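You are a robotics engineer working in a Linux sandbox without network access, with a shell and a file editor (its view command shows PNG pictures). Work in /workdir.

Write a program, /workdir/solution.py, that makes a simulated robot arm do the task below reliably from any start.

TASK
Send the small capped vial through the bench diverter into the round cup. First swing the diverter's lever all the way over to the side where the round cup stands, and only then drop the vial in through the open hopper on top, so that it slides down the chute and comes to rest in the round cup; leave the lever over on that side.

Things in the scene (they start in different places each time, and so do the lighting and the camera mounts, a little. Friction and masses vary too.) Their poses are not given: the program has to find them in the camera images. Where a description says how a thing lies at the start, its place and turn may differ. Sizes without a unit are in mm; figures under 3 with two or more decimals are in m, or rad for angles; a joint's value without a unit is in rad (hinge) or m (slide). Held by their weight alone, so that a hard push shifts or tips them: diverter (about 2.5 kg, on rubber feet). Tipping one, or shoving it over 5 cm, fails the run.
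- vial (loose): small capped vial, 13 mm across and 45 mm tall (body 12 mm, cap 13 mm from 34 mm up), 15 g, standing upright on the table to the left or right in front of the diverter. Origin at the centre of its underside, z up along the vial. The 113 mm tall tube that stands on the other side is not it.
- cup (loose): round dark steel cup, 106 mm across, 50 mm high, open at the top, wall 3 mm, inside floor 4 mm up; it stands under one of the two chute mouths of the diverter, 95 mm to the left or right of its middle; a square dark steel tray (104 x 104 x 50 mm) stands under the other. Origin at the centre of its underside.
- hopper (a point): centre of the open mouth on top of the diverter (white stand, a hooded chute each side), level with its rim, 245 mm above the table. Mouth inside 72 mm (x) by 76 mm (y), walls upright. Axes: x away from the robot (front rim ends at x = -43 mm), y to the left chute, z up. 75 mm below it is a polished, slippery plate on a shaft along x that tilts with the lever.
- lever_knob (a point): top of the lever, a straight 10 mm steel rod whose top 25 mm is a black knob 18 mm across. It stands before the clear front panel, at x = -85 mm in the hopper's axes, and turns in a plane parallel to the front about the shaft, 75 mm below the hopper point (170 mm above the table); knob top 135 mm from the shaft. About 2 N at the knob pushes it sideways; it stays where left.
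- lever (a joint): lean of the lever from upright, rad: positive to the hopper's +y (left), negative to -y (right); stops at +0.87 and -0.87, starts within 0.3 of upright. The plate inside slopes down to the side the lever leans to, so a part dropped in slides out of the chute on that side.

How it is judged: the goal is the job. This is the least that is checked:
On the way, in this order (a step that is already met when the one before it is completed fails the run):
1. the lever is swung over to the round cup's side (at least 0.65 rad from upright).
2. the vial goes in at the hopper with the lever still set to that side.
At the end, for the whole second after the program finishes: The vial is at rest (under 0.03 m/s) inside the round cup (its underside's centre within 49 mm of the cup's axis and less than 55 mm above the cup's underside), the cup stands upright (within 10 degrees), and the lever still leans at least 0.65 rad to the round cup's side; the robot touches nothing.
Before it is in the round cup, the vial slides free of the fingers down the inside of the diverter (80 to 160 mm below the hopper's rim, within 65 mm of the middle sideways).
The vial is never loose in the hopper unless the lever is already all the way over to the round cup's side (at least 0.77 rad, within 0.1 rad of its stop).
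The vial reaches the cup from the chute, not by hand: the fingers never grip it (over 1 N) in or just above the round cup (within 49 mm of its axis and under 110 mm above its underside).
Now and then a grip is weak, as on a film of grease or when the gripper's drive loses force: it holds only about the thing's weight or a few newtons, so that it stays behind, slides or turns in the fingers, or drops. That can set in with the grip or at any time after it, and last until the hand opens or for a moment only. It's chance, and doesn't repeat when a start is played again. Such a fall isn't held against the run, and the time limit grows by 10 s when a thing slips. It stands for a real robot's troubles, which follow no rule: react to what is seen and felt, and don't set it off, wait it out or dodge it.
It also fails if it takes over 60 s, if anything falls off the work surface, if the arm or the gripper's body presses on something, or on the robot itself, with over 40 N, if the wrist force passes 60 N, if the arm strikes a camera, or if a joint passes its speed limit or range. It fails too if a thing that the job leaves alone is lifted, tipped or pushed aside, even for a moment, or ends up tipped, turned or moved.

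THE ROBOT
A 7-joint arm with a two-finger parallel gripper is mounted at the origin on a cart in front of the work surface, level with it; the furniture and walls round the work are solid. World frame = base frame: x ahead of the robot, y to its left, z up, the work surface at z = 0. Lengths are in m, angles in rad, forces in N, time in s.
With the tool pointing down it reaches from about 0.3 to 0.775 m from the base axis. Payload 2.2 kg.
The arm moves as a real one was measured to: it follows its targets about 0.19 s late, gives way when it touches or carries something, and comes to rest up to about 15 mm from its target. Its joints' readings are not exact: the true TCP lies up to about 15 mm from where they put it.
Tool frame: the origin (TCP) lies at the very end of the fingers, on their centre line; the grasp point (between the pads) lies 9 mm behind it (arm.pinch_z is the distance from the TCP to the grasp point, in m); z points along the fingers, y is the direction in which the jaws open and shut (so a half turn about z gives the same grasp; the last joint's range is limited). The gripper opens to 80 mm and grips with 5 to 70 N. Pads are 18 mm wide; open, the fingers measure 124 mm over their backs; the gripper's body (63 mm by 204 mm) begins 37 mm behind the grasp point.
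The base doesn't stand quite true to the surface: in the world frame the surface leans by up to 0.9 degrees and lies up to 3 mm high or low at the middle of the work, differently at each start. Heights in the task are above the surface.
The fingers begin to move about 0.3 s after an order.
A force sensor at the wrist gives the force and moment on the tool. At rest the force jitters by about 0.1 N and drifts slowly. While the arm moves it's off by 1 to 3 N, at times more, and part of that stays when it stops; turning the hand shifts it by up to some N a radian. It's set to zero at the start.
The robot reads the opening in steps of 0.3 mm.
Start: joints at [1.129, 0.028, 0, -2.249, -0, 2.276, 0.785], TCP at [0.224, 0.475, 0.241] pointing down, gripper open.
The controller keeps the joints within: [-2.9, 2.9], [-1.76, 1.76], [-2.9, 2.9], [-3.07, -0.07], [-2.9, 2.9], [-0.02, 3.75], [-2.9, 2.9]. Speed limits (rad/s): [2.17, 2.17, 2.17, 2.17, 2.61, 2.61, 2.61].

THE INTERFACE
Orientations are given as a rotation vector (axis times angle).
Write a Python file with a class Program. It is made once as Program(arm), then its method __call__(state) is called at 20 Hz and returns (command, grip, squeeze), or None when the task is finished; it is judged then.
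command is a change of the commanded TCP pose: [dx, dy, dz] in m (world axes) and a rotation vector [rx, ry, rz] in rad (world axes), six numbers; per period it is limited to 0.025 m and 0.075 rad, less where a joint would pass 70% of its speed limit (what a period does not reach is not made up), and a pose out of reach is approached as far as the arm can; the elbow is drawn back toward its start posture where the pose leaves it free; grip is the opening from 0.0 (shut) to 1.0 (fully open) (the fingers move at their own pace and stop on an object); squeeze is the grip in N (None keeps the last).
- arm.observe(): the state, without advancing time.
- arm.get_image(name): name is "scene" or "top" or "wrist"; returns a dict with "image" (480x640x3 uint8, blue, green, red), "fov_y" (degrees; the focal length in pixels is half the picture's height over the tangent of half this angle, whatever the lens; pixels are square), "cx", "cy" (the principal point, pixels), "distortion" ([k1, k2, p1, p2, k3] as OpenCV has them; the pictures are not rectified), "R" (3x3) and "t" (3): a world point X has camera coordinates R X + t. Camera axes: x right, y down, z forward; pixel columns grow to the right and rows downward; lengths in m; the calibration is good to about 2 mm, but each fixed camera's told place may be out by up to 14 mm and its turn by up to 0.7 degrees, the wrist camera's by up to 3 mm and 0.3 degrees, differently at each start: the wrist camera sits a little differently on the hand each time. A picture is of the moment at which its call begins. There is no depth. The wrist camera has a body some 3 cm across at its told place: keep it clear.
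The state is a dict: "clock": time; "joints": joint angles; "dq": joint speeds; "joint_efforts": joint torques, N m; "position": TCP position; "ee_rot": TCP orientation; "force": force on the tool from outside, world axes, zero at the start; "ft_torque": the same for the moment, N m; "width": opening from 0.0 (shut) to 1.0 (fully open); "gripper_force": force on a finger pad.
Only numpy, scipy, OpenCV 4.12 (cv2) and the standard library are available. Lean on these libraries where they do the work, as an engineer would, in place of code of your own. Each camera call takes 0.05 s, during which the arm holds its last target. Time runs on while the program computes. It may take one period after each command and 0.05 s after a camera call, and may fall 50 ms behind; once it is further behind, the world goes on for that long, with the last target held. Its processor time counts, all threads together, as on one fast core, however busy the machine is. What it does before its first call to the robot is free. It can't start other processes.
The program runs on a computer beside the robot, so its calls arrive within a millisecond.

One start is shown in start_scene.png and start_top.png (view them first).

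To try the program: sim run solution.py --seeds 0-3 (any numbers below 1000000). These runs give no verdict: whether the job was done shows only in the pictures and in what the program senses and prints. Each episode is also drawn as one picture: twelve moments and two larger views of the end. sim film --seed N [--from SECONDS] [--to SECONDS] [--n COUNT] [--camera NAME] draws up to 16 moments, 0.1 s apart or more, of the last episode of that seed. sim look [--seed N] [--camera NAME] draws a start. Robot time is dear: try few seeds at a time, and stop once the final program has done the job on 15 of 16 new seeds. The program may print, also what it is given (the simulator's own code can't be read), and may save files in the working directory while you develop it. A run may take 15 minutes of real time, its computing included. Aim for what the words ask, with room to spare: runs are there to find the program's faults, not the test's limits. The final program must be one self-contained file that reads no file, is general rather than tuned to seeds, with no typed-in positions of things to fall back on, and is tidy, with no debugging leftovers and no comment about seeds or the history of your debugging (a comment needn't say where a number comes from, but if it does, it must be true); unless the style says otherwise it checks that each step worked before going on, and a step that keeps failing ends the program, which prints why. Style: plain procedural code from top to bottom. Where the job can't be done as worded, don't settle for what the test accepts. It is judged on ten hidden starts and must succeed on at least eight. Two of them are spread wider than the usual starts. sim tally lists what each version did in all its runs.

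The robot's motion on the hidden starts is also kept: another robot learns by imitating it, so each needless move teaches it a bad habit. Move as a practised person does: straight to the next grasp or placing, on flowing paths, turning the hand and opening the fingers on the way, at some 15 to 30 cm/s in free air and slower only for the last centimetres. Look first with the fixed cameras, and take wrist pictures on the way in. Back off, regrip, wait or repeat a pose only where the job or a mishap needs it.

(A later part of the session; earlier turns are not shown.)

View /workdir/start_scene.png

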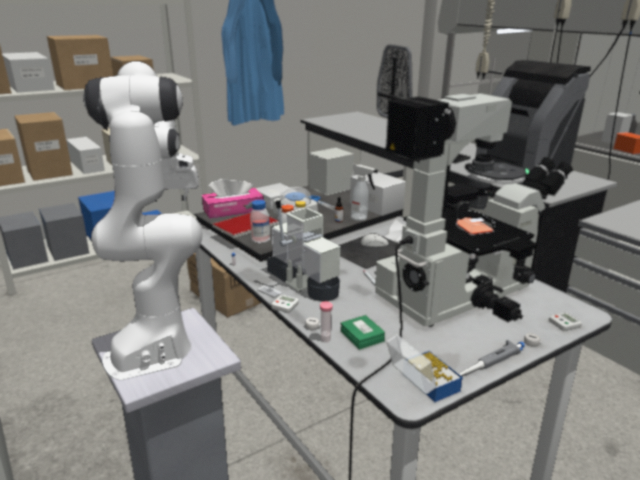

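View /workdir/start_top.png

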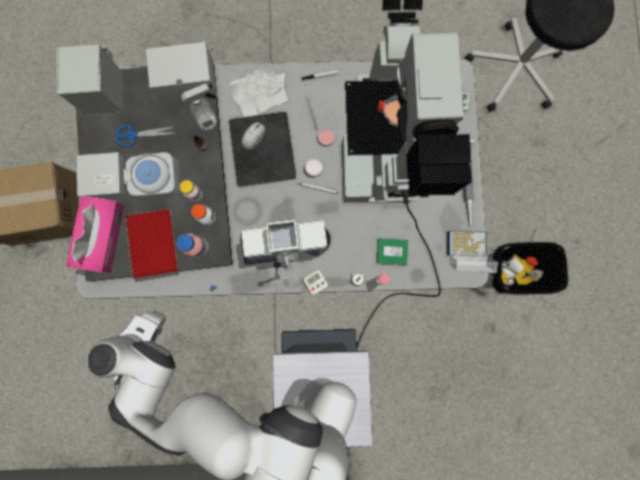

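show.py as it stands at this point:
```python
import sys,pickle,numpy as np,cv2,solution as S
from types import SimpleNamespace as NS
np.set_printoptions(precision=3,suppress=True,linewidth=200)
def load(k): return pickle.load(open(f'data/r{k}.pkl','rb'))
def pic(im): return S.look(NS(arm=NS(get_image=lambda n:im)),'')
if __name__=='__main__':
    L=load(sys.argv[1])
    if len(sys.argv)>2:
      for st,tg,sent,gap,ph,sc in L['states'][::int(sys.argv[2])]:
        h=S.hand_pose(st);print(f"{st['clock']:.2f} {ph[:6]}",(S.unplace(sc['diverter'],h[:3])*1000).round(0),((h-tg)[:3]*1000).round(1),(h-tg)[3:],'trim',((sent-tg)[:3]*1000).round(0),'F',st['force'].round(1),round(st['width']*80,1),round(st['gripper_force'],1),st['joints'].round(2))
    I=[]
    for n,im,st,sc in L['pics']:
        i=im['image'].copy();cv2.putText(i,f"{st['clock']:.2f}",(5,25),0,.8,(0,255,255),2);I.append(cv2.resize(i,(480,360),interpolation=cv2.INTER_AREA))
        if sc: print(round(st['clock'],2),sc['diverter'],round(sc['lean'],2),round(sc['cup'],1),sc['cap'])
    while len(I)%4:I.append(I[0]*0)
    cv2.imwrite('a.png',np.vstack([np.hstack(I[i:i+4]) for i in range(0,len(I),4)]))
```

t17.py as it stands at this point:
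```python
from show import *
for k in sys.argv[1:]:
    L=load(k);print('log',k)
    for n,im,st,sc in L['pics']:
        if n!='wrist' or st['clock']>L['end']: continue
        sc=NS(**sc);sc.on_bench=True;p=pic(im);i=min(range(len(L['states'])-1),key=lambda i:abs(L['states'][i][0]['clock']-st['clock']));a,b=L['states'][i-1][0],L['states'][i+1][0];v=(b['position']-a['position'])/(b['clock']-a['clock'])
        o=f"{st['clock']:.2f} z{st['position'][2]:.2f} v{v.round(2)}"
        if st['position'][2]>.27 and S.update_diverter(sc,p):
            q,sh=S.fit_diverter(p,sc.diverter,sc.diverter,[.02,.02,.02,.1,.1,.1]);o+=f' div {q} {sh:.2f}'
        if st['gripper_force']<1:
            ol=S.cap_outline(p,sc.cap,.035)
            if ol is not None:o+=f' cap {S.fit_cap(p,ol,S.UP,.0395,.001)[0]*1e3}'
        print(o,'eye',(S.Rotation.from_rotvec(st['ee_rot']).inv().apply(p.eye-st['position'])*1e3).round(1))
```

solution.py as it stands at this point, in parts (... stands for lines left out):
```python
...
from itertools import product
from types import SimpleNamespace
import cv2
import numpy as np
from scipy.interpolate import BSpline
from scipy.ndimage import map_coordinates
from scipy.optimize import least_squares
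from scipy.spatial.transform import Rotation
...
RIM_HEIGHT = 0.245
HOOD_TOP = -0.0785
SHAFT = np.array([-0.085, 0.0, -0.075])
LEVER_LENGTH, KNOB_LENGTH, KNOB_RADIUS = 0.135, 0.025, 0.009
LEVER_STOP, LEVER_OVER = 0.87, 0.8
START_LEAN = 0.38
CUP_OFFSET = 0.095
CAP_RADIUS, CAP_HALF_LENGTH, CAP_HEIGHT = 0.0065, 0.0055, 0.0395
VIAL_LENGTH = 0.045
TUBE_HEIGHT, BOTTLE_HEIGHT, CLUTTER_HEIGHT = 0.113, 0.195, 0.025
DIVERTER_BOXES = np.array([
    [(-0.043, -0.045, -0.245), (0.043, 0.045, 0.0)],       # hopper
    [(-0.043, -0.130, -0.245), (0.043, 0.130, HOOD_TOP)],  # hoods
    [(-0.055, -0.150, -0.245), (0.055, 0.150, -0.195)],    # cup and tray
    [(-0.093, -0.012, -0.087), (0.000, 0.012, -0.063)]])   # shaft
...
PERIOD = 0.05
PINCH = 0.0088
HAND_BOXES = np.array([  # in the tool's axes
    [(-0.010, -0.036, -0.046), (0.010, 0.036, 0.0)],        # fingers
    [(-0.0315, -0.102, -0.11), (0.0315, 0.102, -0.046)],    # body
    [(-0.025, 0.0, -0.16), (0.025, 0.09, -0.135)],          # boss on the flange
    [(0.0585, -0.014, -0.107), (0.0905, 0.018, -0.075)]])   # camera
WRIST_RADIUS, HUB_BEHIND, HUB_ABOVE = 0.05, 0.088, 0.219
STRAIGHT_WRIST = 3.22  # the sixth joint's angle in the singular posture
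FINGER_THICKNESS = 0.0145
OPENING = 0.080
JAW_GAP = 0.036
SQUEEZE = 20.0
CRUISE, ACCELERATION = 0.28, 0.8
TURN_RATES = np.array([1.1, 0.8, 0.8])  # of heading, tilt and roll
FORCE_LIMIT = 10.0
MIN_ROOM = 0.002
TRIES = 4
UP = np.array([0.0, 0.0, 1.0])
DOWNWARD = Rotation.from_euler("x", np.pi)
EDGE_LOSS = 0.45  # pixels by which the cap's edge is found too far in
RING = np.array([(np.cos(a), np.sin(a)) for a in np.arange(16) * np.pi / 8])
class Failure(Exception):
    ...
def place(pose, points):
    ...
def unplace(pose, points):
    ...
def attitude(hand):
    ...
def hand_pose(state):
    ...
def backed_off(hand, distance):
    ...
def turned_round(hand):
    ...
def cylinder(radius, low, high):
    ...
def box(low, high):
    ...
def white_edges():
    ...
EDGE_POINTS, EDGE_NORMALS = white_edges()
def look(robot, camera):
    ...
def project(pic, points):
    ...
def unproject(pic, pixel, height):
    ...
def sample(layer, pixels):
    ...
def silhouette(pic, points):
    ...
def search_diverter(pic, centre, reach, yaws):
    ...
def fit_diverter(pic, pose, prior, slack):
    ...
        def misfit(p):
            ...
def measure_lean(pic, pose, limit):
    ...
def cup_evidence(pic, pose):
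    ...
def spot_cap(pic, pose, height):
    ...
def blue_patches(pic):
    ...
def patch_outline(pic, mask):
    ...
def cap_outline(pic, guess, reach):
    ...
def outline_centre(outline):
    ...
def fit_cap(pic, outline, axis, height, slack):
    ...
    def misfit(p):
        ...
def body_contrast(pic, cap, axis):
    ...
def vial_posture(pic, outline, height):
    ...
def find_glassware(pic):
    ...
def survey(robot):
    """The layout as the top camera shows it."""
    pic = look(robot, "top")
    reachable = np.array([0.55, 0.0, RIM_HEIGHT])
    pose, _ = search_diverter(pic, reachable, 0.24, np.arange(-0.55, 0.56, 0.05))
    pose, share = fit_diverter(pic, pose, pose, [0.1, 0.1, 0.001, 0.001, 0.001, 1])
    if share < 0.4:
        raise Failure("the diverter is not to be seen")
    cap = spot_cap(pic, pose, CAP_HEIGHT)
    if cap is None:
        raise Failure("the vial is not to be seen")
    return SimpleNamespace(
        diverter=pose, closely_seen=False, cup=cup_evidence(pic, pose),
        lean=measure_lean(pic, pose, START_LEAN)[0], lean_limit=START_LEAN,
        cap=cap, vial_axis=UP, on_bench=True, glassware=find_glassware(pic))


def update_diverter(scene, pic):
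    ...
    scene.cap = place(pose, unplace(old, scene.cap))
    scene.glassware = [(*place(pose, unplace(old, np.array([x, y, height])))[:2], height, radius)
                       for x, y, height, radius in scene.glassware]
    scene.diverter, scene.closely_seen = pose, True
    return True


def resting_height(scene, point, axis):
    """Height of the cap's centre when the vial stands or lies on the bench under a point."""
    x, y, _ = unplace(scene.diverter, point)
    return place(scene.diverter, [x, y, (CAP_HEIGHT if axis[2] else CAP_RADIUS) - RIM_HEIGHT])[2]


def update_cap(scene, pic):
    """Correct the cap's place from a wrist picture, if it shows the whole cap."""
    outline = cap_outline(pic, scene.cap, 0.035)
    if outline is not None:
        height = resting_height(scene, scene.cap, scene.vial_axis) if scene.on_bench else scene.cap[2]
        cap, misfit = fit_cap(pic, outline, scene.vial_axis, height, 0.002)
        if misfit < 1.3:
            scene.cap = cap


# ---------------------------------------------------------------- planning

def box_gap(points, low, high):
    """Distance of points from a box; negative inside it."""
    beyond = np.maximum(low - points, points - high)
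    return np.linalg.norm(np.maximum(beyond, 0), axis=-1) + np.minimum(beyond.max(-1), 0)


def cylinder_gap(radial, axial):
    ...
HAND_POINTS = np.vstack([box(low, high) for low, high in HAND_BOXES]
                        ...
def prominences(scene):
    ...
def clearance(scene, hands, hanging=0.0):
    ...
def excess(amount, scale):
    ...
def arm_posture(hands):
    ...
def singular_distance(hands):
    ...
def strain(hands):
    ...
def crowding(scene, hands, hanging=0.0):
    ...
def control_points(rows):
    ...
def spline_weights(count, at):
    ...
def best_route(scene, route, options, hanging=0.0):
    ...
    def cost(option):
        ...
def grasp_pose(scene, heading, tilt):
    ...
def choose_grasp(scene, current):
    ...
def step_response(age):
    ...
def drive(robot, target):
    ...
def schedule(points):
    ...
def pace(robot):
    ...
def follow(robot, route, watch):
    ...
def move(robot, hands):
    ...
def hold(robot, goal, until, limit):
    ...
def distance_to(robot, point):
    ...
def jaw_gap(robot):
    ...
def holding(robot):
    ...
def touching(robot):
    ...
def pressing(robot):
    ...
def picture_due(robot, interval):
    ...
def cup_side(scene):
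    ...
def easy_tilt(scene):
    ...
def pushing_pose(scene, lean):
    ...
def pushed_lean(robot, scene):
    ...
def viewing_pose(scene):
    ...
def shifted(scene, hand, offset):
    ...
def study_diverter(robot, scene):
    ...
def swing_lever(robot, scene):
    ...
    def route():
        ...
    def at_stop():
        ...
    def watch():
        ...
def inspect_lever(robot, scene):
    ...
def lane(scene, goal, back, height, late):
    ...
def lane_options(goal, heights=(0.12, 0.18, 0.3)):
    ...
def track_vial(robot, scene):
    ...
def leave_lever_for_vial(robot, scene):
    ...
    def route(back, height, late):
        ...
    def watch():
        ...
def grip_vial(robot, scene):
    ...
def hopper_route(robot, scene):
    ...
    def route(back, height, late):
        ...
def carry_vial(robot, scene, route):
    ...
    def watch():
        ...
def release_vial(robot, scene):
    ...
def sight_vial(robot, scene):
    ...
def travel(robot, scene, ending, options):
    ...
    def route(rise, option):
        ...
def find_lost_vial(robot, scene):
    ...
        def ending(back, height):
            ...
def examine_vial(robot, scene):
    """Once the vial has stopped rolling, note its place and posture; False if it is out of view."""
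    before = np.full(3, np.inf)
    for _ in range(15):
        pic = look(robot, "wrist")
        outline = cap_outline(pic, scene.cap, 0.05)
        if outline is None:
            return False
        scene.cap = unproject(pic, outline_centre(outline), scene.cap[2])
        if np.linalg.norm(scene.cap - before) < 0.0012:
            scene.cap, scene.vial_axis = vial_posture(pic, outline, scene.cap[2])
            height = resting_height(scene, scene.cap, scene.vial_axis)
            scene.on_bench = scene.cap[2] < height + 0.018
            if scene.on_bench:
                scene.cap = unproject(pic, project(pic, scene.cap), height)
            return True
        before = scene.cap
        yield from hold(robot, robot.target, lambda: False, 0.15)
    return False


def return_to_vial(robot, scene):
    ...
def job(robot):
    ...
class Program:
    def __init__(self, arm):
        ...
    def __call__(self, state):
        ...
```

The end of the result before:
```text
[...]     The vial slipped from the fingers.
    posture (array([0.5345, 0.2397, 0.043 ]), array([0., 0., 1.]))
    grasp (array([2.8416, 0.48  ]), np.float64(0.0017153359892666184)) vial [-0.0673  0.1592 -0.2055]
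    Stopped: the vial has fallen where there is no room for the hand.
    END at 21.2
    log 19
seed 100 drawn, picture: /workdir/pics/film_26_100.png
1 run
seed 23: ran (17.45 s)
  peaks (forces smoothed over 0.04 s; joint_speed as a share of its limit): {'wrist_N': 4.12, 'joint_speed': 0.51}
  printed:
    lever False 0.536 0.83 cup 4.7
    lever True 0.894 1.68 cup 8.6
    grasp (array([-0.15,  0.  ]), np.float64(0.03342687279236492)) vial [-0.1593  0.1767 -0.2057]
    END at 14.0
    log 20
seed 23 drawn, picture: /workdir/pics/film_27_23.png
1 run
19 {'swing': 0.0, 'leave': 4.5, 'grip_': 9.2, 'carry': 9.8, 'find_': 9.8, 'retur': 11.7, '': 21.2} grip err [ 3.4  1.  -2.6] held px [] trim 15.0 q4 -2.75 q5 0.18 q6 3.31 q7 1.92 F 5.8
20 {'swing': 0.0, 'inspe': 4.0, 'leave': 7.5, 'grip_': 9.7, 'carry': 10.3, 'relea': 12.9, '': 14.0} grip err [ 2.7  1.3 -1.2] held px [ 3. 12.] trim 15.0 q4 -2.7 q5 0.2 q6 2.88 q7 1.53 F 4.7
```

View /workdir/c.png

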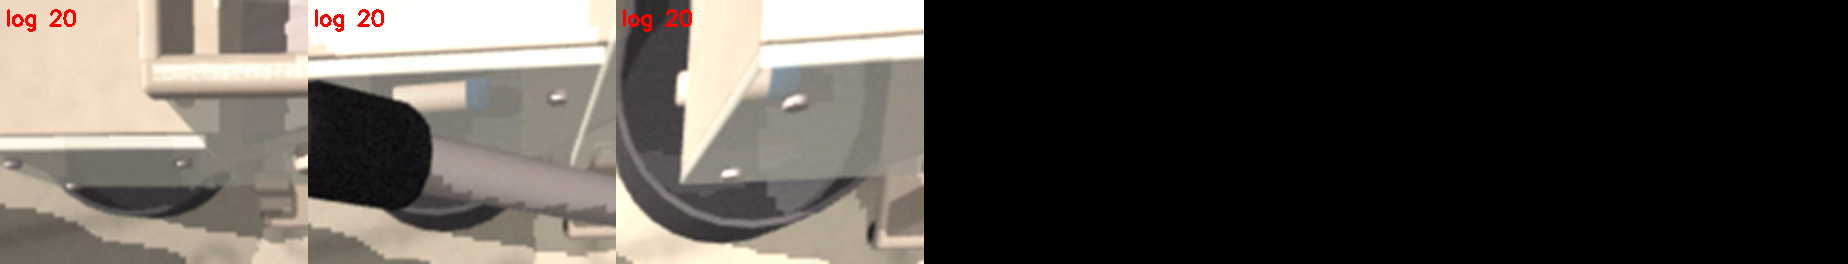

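```bash
cd /workdir && python3 - <<'E'
from show import *
L=load(19);I=[]
for n,im,st,sc in L['pics']:
    if n=='wrist' and 7<st['clock']<16.5:
        p=pic(im);sc=NS(**sc);i=im['image'].copy();u=S.project(p,sc.cap);cv2.circle(i,tuple(u.astype(int)),3,(0,0,255),-1)
        R=S.Rotation.from_rotvec(st['ee_rot']);ol=S.cap_outline(p,sc.cap,.035);o=''
        if ol is not None:
            h=S.resting_height(sc,sc.cap,S.UP);c,m=S.fit_cap(p,ol,S.UP,h,.002);c2,m2=S.fit_cap(p,ol,S.UP,h,.05);o=f'{c} {m:.2f} free {c2} {m2:.2f} tool {R.inv().apply(c2-st["position"])} h {h:.4f}'
        print(round(st['clock'],2),st['position'],o)
        cv2.putText(i,f"{st['clock']:.2f}",(165,205),0,.8,(0,255,255),2);I.append(i[180:,160:480])
while len(I)%6:I.append(I[0]*0)
cv2.imwrite('a.png',np.vstack([np.hstack(I[i:i+6]) for i in range(0,len(I),6)]))
for st,tg,sent,gap,ph,sc in L['states']:
    if 9.0<st['clock']<10: print(round(st['clock'],2),st['position'],tg,sc['cap'],round(st['width']*80,1),st['gripper_force'],st['force'])
E
```

View /workdir/a.png

```text
7.75 [0.395 0.191 0.145] [0.538 0.243 0.035] 0.46 free [0.563 0.243 0.012] 0.40 tool [-0.096  0.134  0.148] h 0.0362
8.0 [0.401 0.2   0.134] [0.539 0.244 0.035] 0.85 free [0.567 0.247 0.011] 0.62 tool [-0.125  0.098  0.139] h 0.0361
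8.25 [0.432 0.22  0.123] [0.544 0.245 0.034] 1.25 free [ 0.59   0.248 -0.004] 0.89 tool [-0.125  0.04   0.157] h 0.0361
8.5 [0.476 0.23  0.106] [0.541 0.244 0.036] 0.44 free [0.542 0.244 0.035] 0.45 tool [-0.039  0.008  0.09 ] h 0.0361
8.7 [0.51  0.231 0.08 ] [0.54  0.244 0.037] 0.52 free [0.535 0.244 0.042] 0.28 tool [-0.009  0.007  0.046] h 0.0361
8.85 [0.526 0.235 0.059] [0.543 0.243 0.035] 0.89 free [0.548 0.244 0.031] 0.90 tool [-0.01   0.005  0.035] h 0.0361
11.3 [0.526 0.237 0.081] [0.539 0.243 0.038] 0.70 free [0.533 0.243 0.043] 0.47 tool [ 0.008 -0.003  0.039] h 0.0361
11.35 [0.524 0.236 0.082] [0.538 0.243 0.038] 0.77 free [0.531 0.243 0.044] 0.44 tool [ 0.008 -0.001  0.038] h 0.0361
11.5 [0.521 0.234 0.082] [0.539 0.244 0.038] 0.69 free [0.531 0.243 0.044] 0.32 tool [0.006 0.002 0.04 ] h 0.0361
11.7 [0.52  0.233 0.081] [0.539 0.244 0.038] 0.63 free [0.532 0.243 0.044] 0.27 tool [0.004 0.003 0.04 ] h 0.0361
11.84 [0.52  0.232 0.08 ] [0.539 0.244 0.038] 0.66 free [0.532 0.243 0.044] 0.29 tool [0.004 0.004 0.039] h 0.0361
11.94 [0.52  0.232 0.08 ] [0.539 0.244 0.038] 0.65 free [0.532 0.243 0.044] 0.30 tool [0.004 0.004 0.04 ] h 0.0361
12.14 [0.517 0.232 0.079] [0.537 0.244 0.037] 0.56 free [0.532 0.244 0.042] 0.27 tool [0.001 0.004 0.041] h 0.0361
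12.29 [0.502 0.233 0.075] [0.537 0.244 0.037] 0.66 free [0.532 0.243 0.042] 0.50 tool [-0.016  0.007  0.042] h 0.0361
12.54 [0.469 0.226 0.077] [0.537 0.241 0.035] 1.30 free [0.55  0.242 0.024] 1.22 tool [-0.066  0.025  0.068] h 0.0361
12.79 [0.455 0.22  0.09 ] 
13.04 [0.463 0.22  0.095] 
13.29 [0.485 0.226 0.095] [0.54  0.243 0.037] 0.92 free [0.535 0.243 0.041] 0.86 tool [-0.027  0.017  0.069] h 0.0361
13.54 [0.504 0.228 0.077] [0.54  0.243 0.037] 0.53 free [0.534 0.243 0.042] 0.28 tool [-0.012  0.013  0.046] h 0.0361
13.69 [0.52  0.234 0.062] [0.539 0.243 0.038] 0.56 free [0.535 0.243 0.041] 0.38 tool [-0.004  0.007  0.026] h 0.0361
16.14 [0.522 0.235 0.084] [0.539 0.241 0.037] 0.58 free [0.533 0.241 0.043] 0.30 tool [ 0.005 -0.004  0.043] h 0.0361
16.19 [0.521 0.235 0.085] [0.539 0.241 0.038] 0.65 free [0.532 0.241 0.044] 0.31 tool [ 0.005 -0.003  0.043] h 0.0361
16.34 [0.517 0.233 0.085] [0.539 0.241 0.038] 0.59 free [0.533 0.241 0.043] 0.27 tool [0.002 0.    0.045] h 0.0361
16.45 [0.516 0.233 0.084] [0.54  0.241 0.038] 0.64 free [0.532 0.242 0.044] 0.29 tool [0.001 0.001 0.044] h 0.0361
9.05 [0.535 0.242 0.037] [0.546 0.245 0.025 2.992 0.42  0.   ] [0.543 0.243 0.035] 36.0 0.0 [-0.069  0.905  0.433]
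9.1 [0.537 0.243 0.033] [0.546 0.245 0.024 2.992 0.42  0.   ] [0.543 0.243 0.035] 36.0 0.0 [-0.542  0.694  0.303]
9.15 [0.54  0.244 0.03 ] [0.546 0.245 0.024 2.992 0.42  0.   ] [0.543 0.243 0.035] 36.0 0.0 [-0.575  0.814 -0.051]
9.2 [0.542 0.245 0.027] [0.546 0.245 0.024 2.992 0.42  0.   ] [0.543 0.243 0.035] 36.0 0.0 [0.392 0.667 0.226]
9.25 [0.544 0.245 0.025] [0.546 0.245 0.024 2.992 0.42  0.   ] [0.543 0.243 0.035] 36.0 0.0 [0.448 1.223 0.231]
9.3 [0.545 0.245 0.023] [0.546 0.245 0.024 2.992 0.42  0.   ] [0.543 0.243 0.035] 36.0 0.0 [ 0.487  0.462 -0.316]
9.35 [0.547 0.245 0.022] [0.546 0.245 0.024 2.992 0.42  0.   ] [0.543 0.243 0.035] 36.0 0.0 [ 0.533  0.749 -0.266]
9.4 [0.548 0.245 0.022] [0.546 0.245 0.024 2.992 0.42  0.   ] [0.543 0.243 0.035] 36.0 0.0 [0.633 0.742 0.021]
9.45 [0.548 0.245 0.021] [0.546 0.245 0.024 2.992 0.42  0.   ] [0.543 0.243 0.035] 36.0 0.0 [0.278 0.857 0.294]
9.5 [0.549 0.245 0.022] [0.546 0.245 0.024 2.992 0.42  0.   ] [0.543 0.243 0.035] 36.0 0.0 [0.215 1.008 0.042]
9.55 [0.549 0.245 0.022] [0.546 0.245 0.024 2.992 0.42  0.   ] [0.543 0.243 0.035] 33.9 0.0 [0.238 0.753 0.051]
9.6 [0.549 0.245 0.022] [0.546 0.245 0.024 2.992 0.42  0.   ] [0.543 0.243 0.035] 29.9 0.0 [0.444 0.68  0.314]
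9.65 [0.549 0.245 0.022] [0.546 0.245 0.024 2.992 0.42  0.   ] [0.543 0.243 0.035] 25.1 0.0 [0.123 0.876 0.331]
9.7 [0.549 0.245 0.022] [0.546 0.245 0.024 2.992 0.42  0.   ] [0.543 0.243 0.035] 20.4 0.0 [0.264 0.647 0.273]
9.75 [0.549 0.246 0.022] [0.546 0.245 0.024 2.992 0.42  0.   ] [0.543 0.243 0.035] 15.3 0.0 [0.278 0.732 0.439]
9.8 [0.549 0.246 0.022] [0.546 0.245 0.025 2.992 0.42  0.   ] [0.543 0.243 0.035] 10.6 0.0 [0.122 0.944 0.351]
9.85 [0.549 0.246 0.022] [0.546 0.245 0.025 2.992 0.42  0.   ] [0.543 0.243 0.035] 5.5 0.0 [0.034 0.886 0.203]
9.9 [0.549 0.246 0.022] [0.546 0.245 0.025 2.992 0.42  0.   ] [0.543 0.243 0.035] 2.0 0.0 [-0.046  1.016  0.205]
9.95 [0.549 0.246 0.022] [0.546 0.245 0.025 2.992 0.42  0.   ] [0.543 0.243 0.035] 0.8 0.0 [0.035 0.991 0.467]
```

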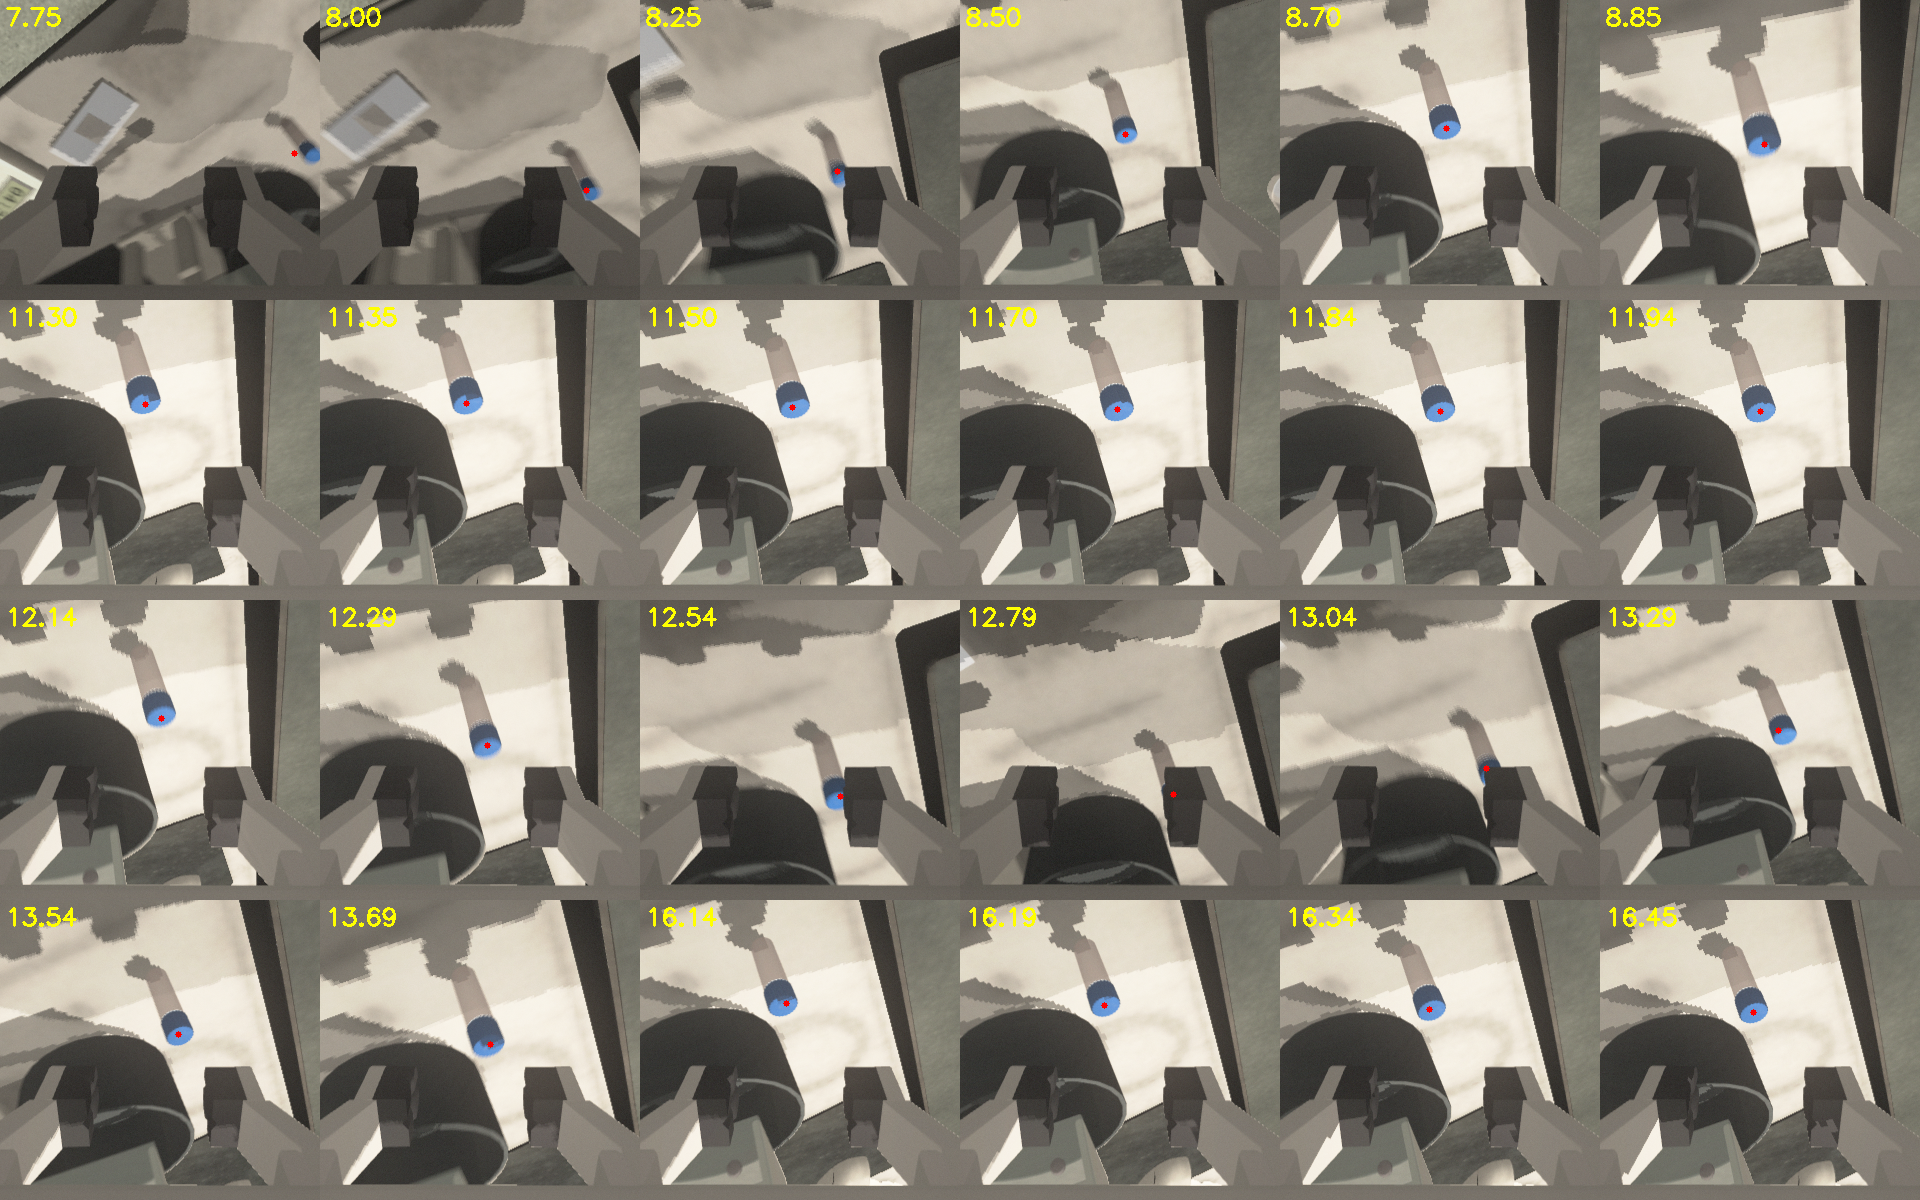

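```bash
cd /workdir && cat > t18.py <<'E'
from show import *
for k in range(21):
    L=load(k);o=[];ph={s[0]['clock']:s[4] for s in L['states']};tg=[s[0]['clock'] for s in L['states'] if s[4]=='grip_vial']
    if not tg: continue
    for n,im,st,sc in L['pics']:
        if n=='wrist' and 4<st['clock']<tg[0] and np.linalg.norm(st['position']-sc['cap'])<.1:
            p=pic(im);sc=NS(**sc);ol=S.cap_outline(p,sc.cap,.035)
            if ol is not None:
                h=S.resting_height(sc,sc.cap,S.UP);c,m=S.fit_cap(p,ol,S.UP,h,.05);o.append(f'{np.linalg.norm(st["position"]-c)*1e3:.0f}:{(c[2]-h)*1e3:+.1f}({m:.2f})');last=c
    # held vial
    held=[]
    g=[s for s in L['states'] if s[4]=='carry_vial'];g=g[0][0] if g else None
    for n,im,s_,c in L['pics']:
        if n=='wrist' and .13<s_['width']<.18 and s_['gripper_force']>5 and k not in(4,16,17,18):
            p=pic(im);R=S.Rotation.from_rotvec(s_['ee_rot']);G=S.Rotation.from_rotvec(g['ee_rot']);q=s_['position']+R.apply([0,0,-.012]);ol=S.cap_outline(p,q,.03)
            if ol is not None:
                c,m=S.fit_cap(p,ol,(R*G.inv()).apply(S.UP),q[2],.05);held=((R.inv().apply(c-s_['position'])*1e3).round(1),round(m,2))
    print(k,f'{h:.4f}',S.hand_pose(g)[3:5].round(2),*o,'| exp',(S.Rotation.from_rotvec(g['ee_rot']).inv().apply(last-g['position'])*1e3).round(1),'held',held)
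E
OMP_NUM_THREADS=1 python3 t18.py
```

```text
Traceback (most recent call last):
  File "/workdir/t18.py", line 15, in <module>
    p=pic(im);R=S.Rotation.from_rotvec(s_['ee_rot']);G=S.Rotation.from_rotvec(g['ee_rot']);q=s_['position']+R.apply([0,0,-.012]);ol=S.cap_outline(p,q,.03)
                                                                              ~^^^^^^^^^^
TypeError: 'NoneType' object is not subscriptable
```

```bash
cd /workdir && sed -i "s/g=g\[0\]\[0\] if g else None/g=g[0][0] if g else None\n    if g is None or not o: continue/; s/^    if not tg: continue/    if not tg or 'diverter' not in L['states'][-1][5]: continue/" t18.py; sed -i "s/p=pic(im);sc=NS(\*\*sc);ol/p=pic(im);sc=NS(**sc);ol/" t18.py; OMP_NUM_THREADS=1 python3 t18.py
```

```text
9 0.0438 [ 0. -0.] 74:+4.9(0.15) 37:+5.5(0.13) 18:+5.0(0.13) | exp [  0.7   0.9 -14.9] held (array([  0.7,   1.9, -15. ]), np.float64(0.19))
10 0.0414 [-0.15  0.37] 96:-4.1(0.18) 88:-6.0(0.23) 76:-5.2(0.13) | exp [-8.   0.4 -1.3] held (array([-8.6,  0.9, -0.9]), np.float64(0.41))
11 0.0384 [-0.3 -0. ] 91:-1.9(0.33) 59:-2.3(0.24) 30:-1.6(0.32) | exp [ -2.6  -0.2 -11.1] held (array([ -1. ,   1.4, -13.4]), np.float64(0.21))
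12 0.0459 [-0.3   0.42] 101:-4.0(0.19) 67:-3.4(0.11) 47:-3.7(0.21) 30:-3.5(0.13) 19:-3.7(0.12) | exp [ -0.9   1.3 -12.1] held (array([  0.2,   0.7, -13.6]), np.float64(0.15))
13 0.0414 [-0.15  0.36] 72:-3.4(0.17) 54:-3.0(0.14) 45:-2.5(0.17) 37:-2.2(0.17) 27:-2.5(0.16) 19:-2.1(0.17) | exp [ -1.5   1.9 -12.8] held (array([ -0.7,   1. , -13.4]), np.float64(0.34))
15 0.0441 [-0.3   0.48] 85:-6.4(0.16) 57:-4.2(0.22) 42:-4.2(0.20) 32:-4.5(0.17) 22:-4.4(0.21) | exp [ -0.6  -0.3 -11.7] held (array([  0.2,   2.4, -13.1]), np.float64(0.15))
16 0.0406 [-0. -0.] 83:+1.9(0.11) 54:+2.1(0.13) 29:+2.2(0.20) | exp [ -1.1   2.5 -13.7] held []
17 0.0425 [-0.15  0.06] 82:+5.4(0.19) 52:+7.6(0.22) 28:+6.8(0.26) | exp [  1.   -0.9 -17.8] held []
18 0.0336 [-0. -0.] 59:+6.3(0.16) 21:+5.6(0.17) | exp [ -0.3   1.7 -15.6] held []
19 0.0361 [3.   0.42] 47:+5.6(0.28) 37:-4.9(0.90) | exp [-2.3 -0.2 -8.9] held []
20 0.0393 [-0.15 -0.  ] 52:+7.9(0.21) 24:+7.9(0.26) | exp [  1.4   2.  -18.1] held (array([  0.2,   0.9, -16.3]), np.float64(0.22))
```

```bash
cd /workdir && python3 - <<'E'
s=open('solution.py').read()
a=s.index('def resting_height(');b=s.index('# ---------------------------------------------------------------- planning')
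s=s[:a]+'''def update_cap(scene, pic):
    """Correct the cap's place from a wrist picture; its size gives its height if it is near and sharp."""
    outline = cap_outline(pic, scene.cap, 0.035)
    if outline is None:
        return
    height = scene.cap[2]
    cap, misfit = fit_cap(pic, outline, scene.vial_axis, height, 0.02)
    if misfit > 0.4 or np.linalg.norm(cap - pic.eye) > 0.23 or abs(cap[2] - height) > 0.015:
        cap, misfit = fit_cap(pic, outline, scene.vial_axis, height, 0.0005)
    if misfit < 1.3:
        scene.cap = cap


'''+s[b:]
s=s.replace('''            height = resting_height(scene, scene.cap, scene.vial_axis)
            scene.on_bench = scene.cap[2] < height + 0.018
            if scene.on_bench:
                scene.cap = unproject(pic, project(pic, scene.cap), height)
''','').replace(" on_bench=True,","")
open('solution.py','w').write(s)
E
cat > t19.py <<'E'
from show import *
for k in (4,17,18,19,7,6,12,20):
    L=load(k);print('log',k);cur=None;phs=[(s[0]['clock'],s[4]) for s in L['states']]
    for n,im,st,sc in L['pics']:
        ph=[p for t,p in phs if t>=st['clock']-.001];ph=ph[0] if ph else ''
        if n=='wrist' and ph[:5] in('leave','retur'):
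            p=pic(im);sc=NS(**sc)
            if cur is None or last!=ph:
                cur=sc
                if ph[:5]=='retur':
                    ol=S.cap_outline(p,sc.cap,.05)
                    if ol is not None: cur.cap,cur.vial_axis=S.vial_posture(p,ol,.018);print(' posture',cur.cap,cur.vial_axis)
            last=ph;S.update_cap(cur,p);print('  ',ph[:5],round(st['clock'],2),f"{np.linalg.norm(cur.cap-p.eye):.3f}",(cur.cap*1e3).round(1),'was',(sc.cap*1e3).round(1) if cur is not sc else '')
    print('   lowest',min((s[0]['position'][2].round(4),s[0]['force'][2].round(1)) for s in L['states']),[ (s[0]['position'][2].round(4)) for s in L['states'] if s[0]['force'][2]>4][:1])
E
OMP_NUM_THREADS=1 python3 t19.py
```

```text
log 4
   leave 5.0 0.377 [480.3 233.5  41.1] was 
   leave 5.45 0.300 [480.9 239.6  41. ] was [484.6 236.4  43.7]
   leave 5.7 0.246 [481.1 242.2  41. ] was [480.9 239.6  42.3]
   leave 5.95 0.196 [480.7 242.6  38.2] was [481.  242.2  40.5]
   leave 6.2 0.151 [479.8 241.9  39.5] was [480.6 242.4  38.2]
 posture [0.409 0.212 0.015] [-0.94  -0.342 -0.   ]
   retur 10.13 0.202 [408.8 211.6  15.2] was 
   retur 10.25 0.202 [408.9 211.6  15.2] was [404.9 210.7   4. ]
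   retur 10.4 0.202 [408.8 211.5  15.2] was [404.9 210.7   4. ]
   retur 10.65 0.192 [408.9 211.6  15.2] was [404.5 210.6   4. ]
   retur 10.9 0.155 [409.8 212.3  15.3] was [404.5 210.3   4. ]
   retur 11.15 0.124 [409.8 212.3  15.3] was [403.1 210.1   4.1]
   lowest (np.float64(0.0059), np.float64(24.1)) [np.float64(0.0062)]
log 17
   leave 6.86 0.255 [ 394.6 -324.    42.5] was 
   leave 7.11 0.216 [ 393.6 -321.7   44.8] was [ 394.6 -324.    42.6]
   leave 7.36 0.189 [ 394.5 -320.8   47.7] was [ 392.9 -321.9   42.7]
   leave 7.56 0.162 [ 396.1 -320.1   50. ] was [ 392.6 -320.6   43. ]
   leave 7.71 0.139 [ 396.5 -319.4   49.4] was [ 393.1 -319.8   43.4]
 posture [ 0.409 -0.18   0.014] [0.174 0.985 0.   ]
   retur 12.11 0.200 [ 409.1 -180.4   13.6] was 
   retur 12.26 0.201 [ 409.1 -180.4   13.6] was [ 407.5 -180.5    9.5]
   retur 12.36 0.202 [ 409.1 -180.5   13.6] was [ 407.6 -180.4    9.8]
   retur 12.61 0.208 [ 409.1 -180.7   13.6] was [ 407.6 -180.5    9.8]
   retur 12.86 0.233 [ 408.9 -181.5   13.6] was [ 407.6 -180.7    9.7]
   retur 13.11 0.248 [ 408.8 -182.    13.6] was [ 407.5 -181.7    9.7]
   retur 13.36 0.247 [ 408.9 -181.6   13.6] was [ 407.6 -182.5    9.6]
   retur 13.61 0.241 [ 408.9 -181.1   13.6] was [ 408.  -182.3    9.6]
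   retur 13.86 0.227 [ 409.1 -179.1   17.7] was [ 408.3 -182.     9.7]
   retur 14.11 0.201 [ 409.2 -177.7   17.7] was [ 408.5 -181.4    9.8]
   retur 14.36 0.151 [ 409.5 -175.3   17.7] was [ 408.7 -180.1   10. ]
   retur 14.51 0.129 [ 409.7 -174.2   17.7] was [ 409.2 -178.3   10.7]
   retur 14.66 0.118 [ 409.8 -173.7   17.7] was [ 409.4 -177.6   11.2]
   lowest (np.float64(0.0106), np.float64(6.1)) [np.float64(0.255)]
log 18
   leave 5.51 0.274 [422.7 241.9  33.7] was 
   leave 5.76 0.220 [422.8 242.1  39.1] was [422.7 241.9  34. ]
   leave 6.01 0.164 [422.3 243.2  39.9] was [421.6 242.5  34. ]
   leave 6.21 0.132 [421.5 244.   39.2] was [419.8 243.6  34.3]
 posture [0.451 0.147 0.005] [ 0.174 -0.985 -0.   ]
   retur 16.28 0.205 [451.4 147.2   5.1] was 
   retur 16.62 0.205 [451.5 147.2   5.1] was [451.2 147.2   2.8]
   retur 16.73 0.205 [451.5 147.2   5.1] was [451.2 147.2   3. ]
   retur 16.98 0.210 [451.6 147.2   5.1] was [451.2 147.2   2.9]
   retur 17.23 0.248 [452.5 145.9   5.1] was [451.4 147.2   2.9]
   retur 18.57 0.255 [452.2 147.1   5.1] was [452.3 145.8   2.9]
   retur 18.82 0.223 [451.9 147.8   5.1] was [452.5 147.7   3. ]
   retur 19.07 0.184 [451.2 147.8   5.2] was [452.2 148.4   3.3]
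   retur 19.23 0.158 [450.9 147.9   5.2] was [451.2 148.4   3.4]
   retur 19.38 0.137 [450.5 148.5   5.2] was [450.7 148.6   3.8]
   retur 19.52 0.123 [450.3 148.8   5.2] was [450.2 149.4   3.6]
   lowest (np.float64(0.0039), np.float64(0.2)) [np.float64(0.2507)]
log 19
   leave 7.75 0.286 [537.7 242.5  35.8] was 
   leave 8.0 0.281 [537.8 244.4  35.7] was [538.  242.5  35.5]
   leave 8.25 0.258 [542.5 244.5  35.6] was [538.5 244.4  35.1]
   leave 8.5 0.213 [541.5 244.5  35.6] was [544.  244.6  34.3]
   leave 8.7 0.161 [534.8 243.6  41.4] was [541.  244.4  36. ]
   leave 8.85 0.135 [534.4 242.9  41.1] was [540.2 244.1  37.1]
 posture [0.532 0.243 0.044] [0. 0. 1.]
   retur 11.7 0.148 [531.9 243.3  43.6] was 
   retur 11.84 0.148 [531.5 243.3  44. ] was [541.1 244.2  36.1]
   retur 11.94 0.148 [531.9 243.4  43.6] was [538.9 244.   37.8]
   retur 12.14 0.150 [531.5 243.5  42.3] was [539.1 244.1  37.7]
   retur 12.29 0.159 [530.7 243.1  42.3] was [537.4 244.   37.4]
   retur 12.54 0.186 [530.7 243.1  42.3] was [537.4 243.5  37.2]
   retur 12.79 0.204 [530.7 243.1  42.3] was [537.2 241.2  34.6]
   retur 13.04 0.202 [530.7 243.1  42.3] was [537.2 241.2  34.6]
   retur 13.29 0.187 [533.4 242.9  42.3] was [537.2 241.2  34.6]
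   retur 13.54 0.162 [534.2 243.3  41.9] was [540.3 243.1  36.6]
   retur 13.69 0.141 [534.8 242.8  40.8] was [540.2 243.4  37.2]
   retur 16.34 0.154 [533.2 241.4  43. ] was [560.1 240.2  18.6]
   retur 16.45 0.153 [532.3 241.5  44. ] was [541.1 241.3  36.1]
   retur 16.55 0.154 [532.8 241.5  43.7] was [539.6 241.4  37.7]
   retur 16.7 0.153 [531.5 241.4  43.7] was [539.8 241.4  37.6]
   retur 16.85 0.158 [529.4 241.3  43.6] was [539.2 241.3  37. ]
   retur 17.1 0.183 [529.4 241.3  43.6] was [537.8 241.2  36.8]
   retur 17.35 0.202 [529.4 241.3  43.6] was [537.8 241.2  36.8]
   retur 17.6 0.203 [529.4 241.3  43.6] was [537.8 241.2  36.8]
   retur 17.85 0.193 [532.5 241.5  43.6] was [537.8 241.2  36.8]
   retur 18.1 0.175 [535.7 242.1  41.6] was [540.7 241.8  36.5]
   retur 18.25 0.153 [534.9 241.7  41.8] was [541.6 242.1  36.9]
   retur 18.4 0.132 [534.9 241.7  41.8] was [540.5 241.5  37.4]
   lowest (np.float64(0.0215), np.float64(0.3)) [np.float64(0.2508)]
log 7
   leave 5.11 0.369 [524.1 237.4  40.1] was 
   leave 8.31 0.317 [535.  241.2  40. ] was [524.1 235.3  43.2]
   leave 8.56 0.294 [536.  242.9  40. ] was [533.3 241.   41.4]
   leave 8.81 0.281 [533.6 242.9  40. ] was [535.7 242.9  39.8]
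   leave 9.06 0.269 [534.9 243.   40. ] was [536.5 243.1  38.2]
   leave 9.31 0.257 [533.8 243.3  39.9] was [537.2 243.3  37. ]
   leave 9.56 0.247 [534.1 243.3  39.9] was [538.8 243.4  35.4]
   leave 9.81 0.231 [533.7 243.5  39.9] was [540.  243.7  34.2]
   leave 10.06 0.201 [537.5 243.5  37.1] was [541.1 243.8  33.2]
   leave 10.31 0.156 [537.3 243.1  37.2] was [541.9 243.7  32.5]
   lowest (np.float64(0.0211), np.float64(0.5)) [np.float64(0.1458)]
log 6
   leave 4.4 0.400 [474.5 198.1  38.2] was 
   leave 7.4 0.292 [477.1 202.2  38.2] was [476.5 202.9  37.8]
   leave 7.65 0.235 [475.2 204.6  38.2] was [477.9 202.1  36.5]
   leave 7.9 0.198 [475.2 206.   37.8] was [477.  204.4  34.9]
   leave 8.15 0.178 [475.4 206.2  37.6] was [478.4 205.7  32.9]
   leave 8.4 0.160 [475.6 206.3  36.7] was [479.7 205.5  31.5]
   leave 8.65 0.135 [474.8 206.6  37.2] was [480.1 205.4  30.8]
   lowest (np.float64(0.0192), np.float64(-0.0)) []
log 12
   leave 5.7 0.274 [ 424.9 -108.8   46.1] was 
   leave 5.95 0.224 [ 425.  -106.8   44.2] was [ 424.9 -108.8   46.1]
   leave 6.2 0.184 [ 425.2 -104.8   43.3] was [ 424.9 -106.7   45.9]
   leave 6.45 0.157 [ 425.7 -103.    42.1] was [ 424.8 -104.8   45.6]
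   leave 6.7 0.133 [ 426.2 -102.    42.6] was [ 425.4 -103.1   45. ]
   leave 6.9 0.125 [ 426.3 -101.5   42.2] was [ 426.2 -102.1   44.5]
   leave 7.1 0.122 [ 426.4 -101.2   42.4] was [ 426.4 -101.6   44.4]
   leave 7.25 0.119 [ 426.4 -101.    42.2] was [ 426.7 -101.4   44.7]
   lowest (np.float64(0.0301), np.float64(0.2)) []
log 20
   leave 8.7 0.273 [390.4 225.2  39.4] was 
   leave 8.95 0.216 [391.6 225.5  46. ] was [390.5 225.1  39.9]
   leave 9.2 0.159 [391.9 227.1  47.3] was [389.6 226.3  39.8]
   leave 9.35 0.134 [392.  227.6  47.3] was [388.4 228.   40.4]
   lowest (np.float64(0.0288), np.float64(-0.3)) [np.float64(0.2565)]
```

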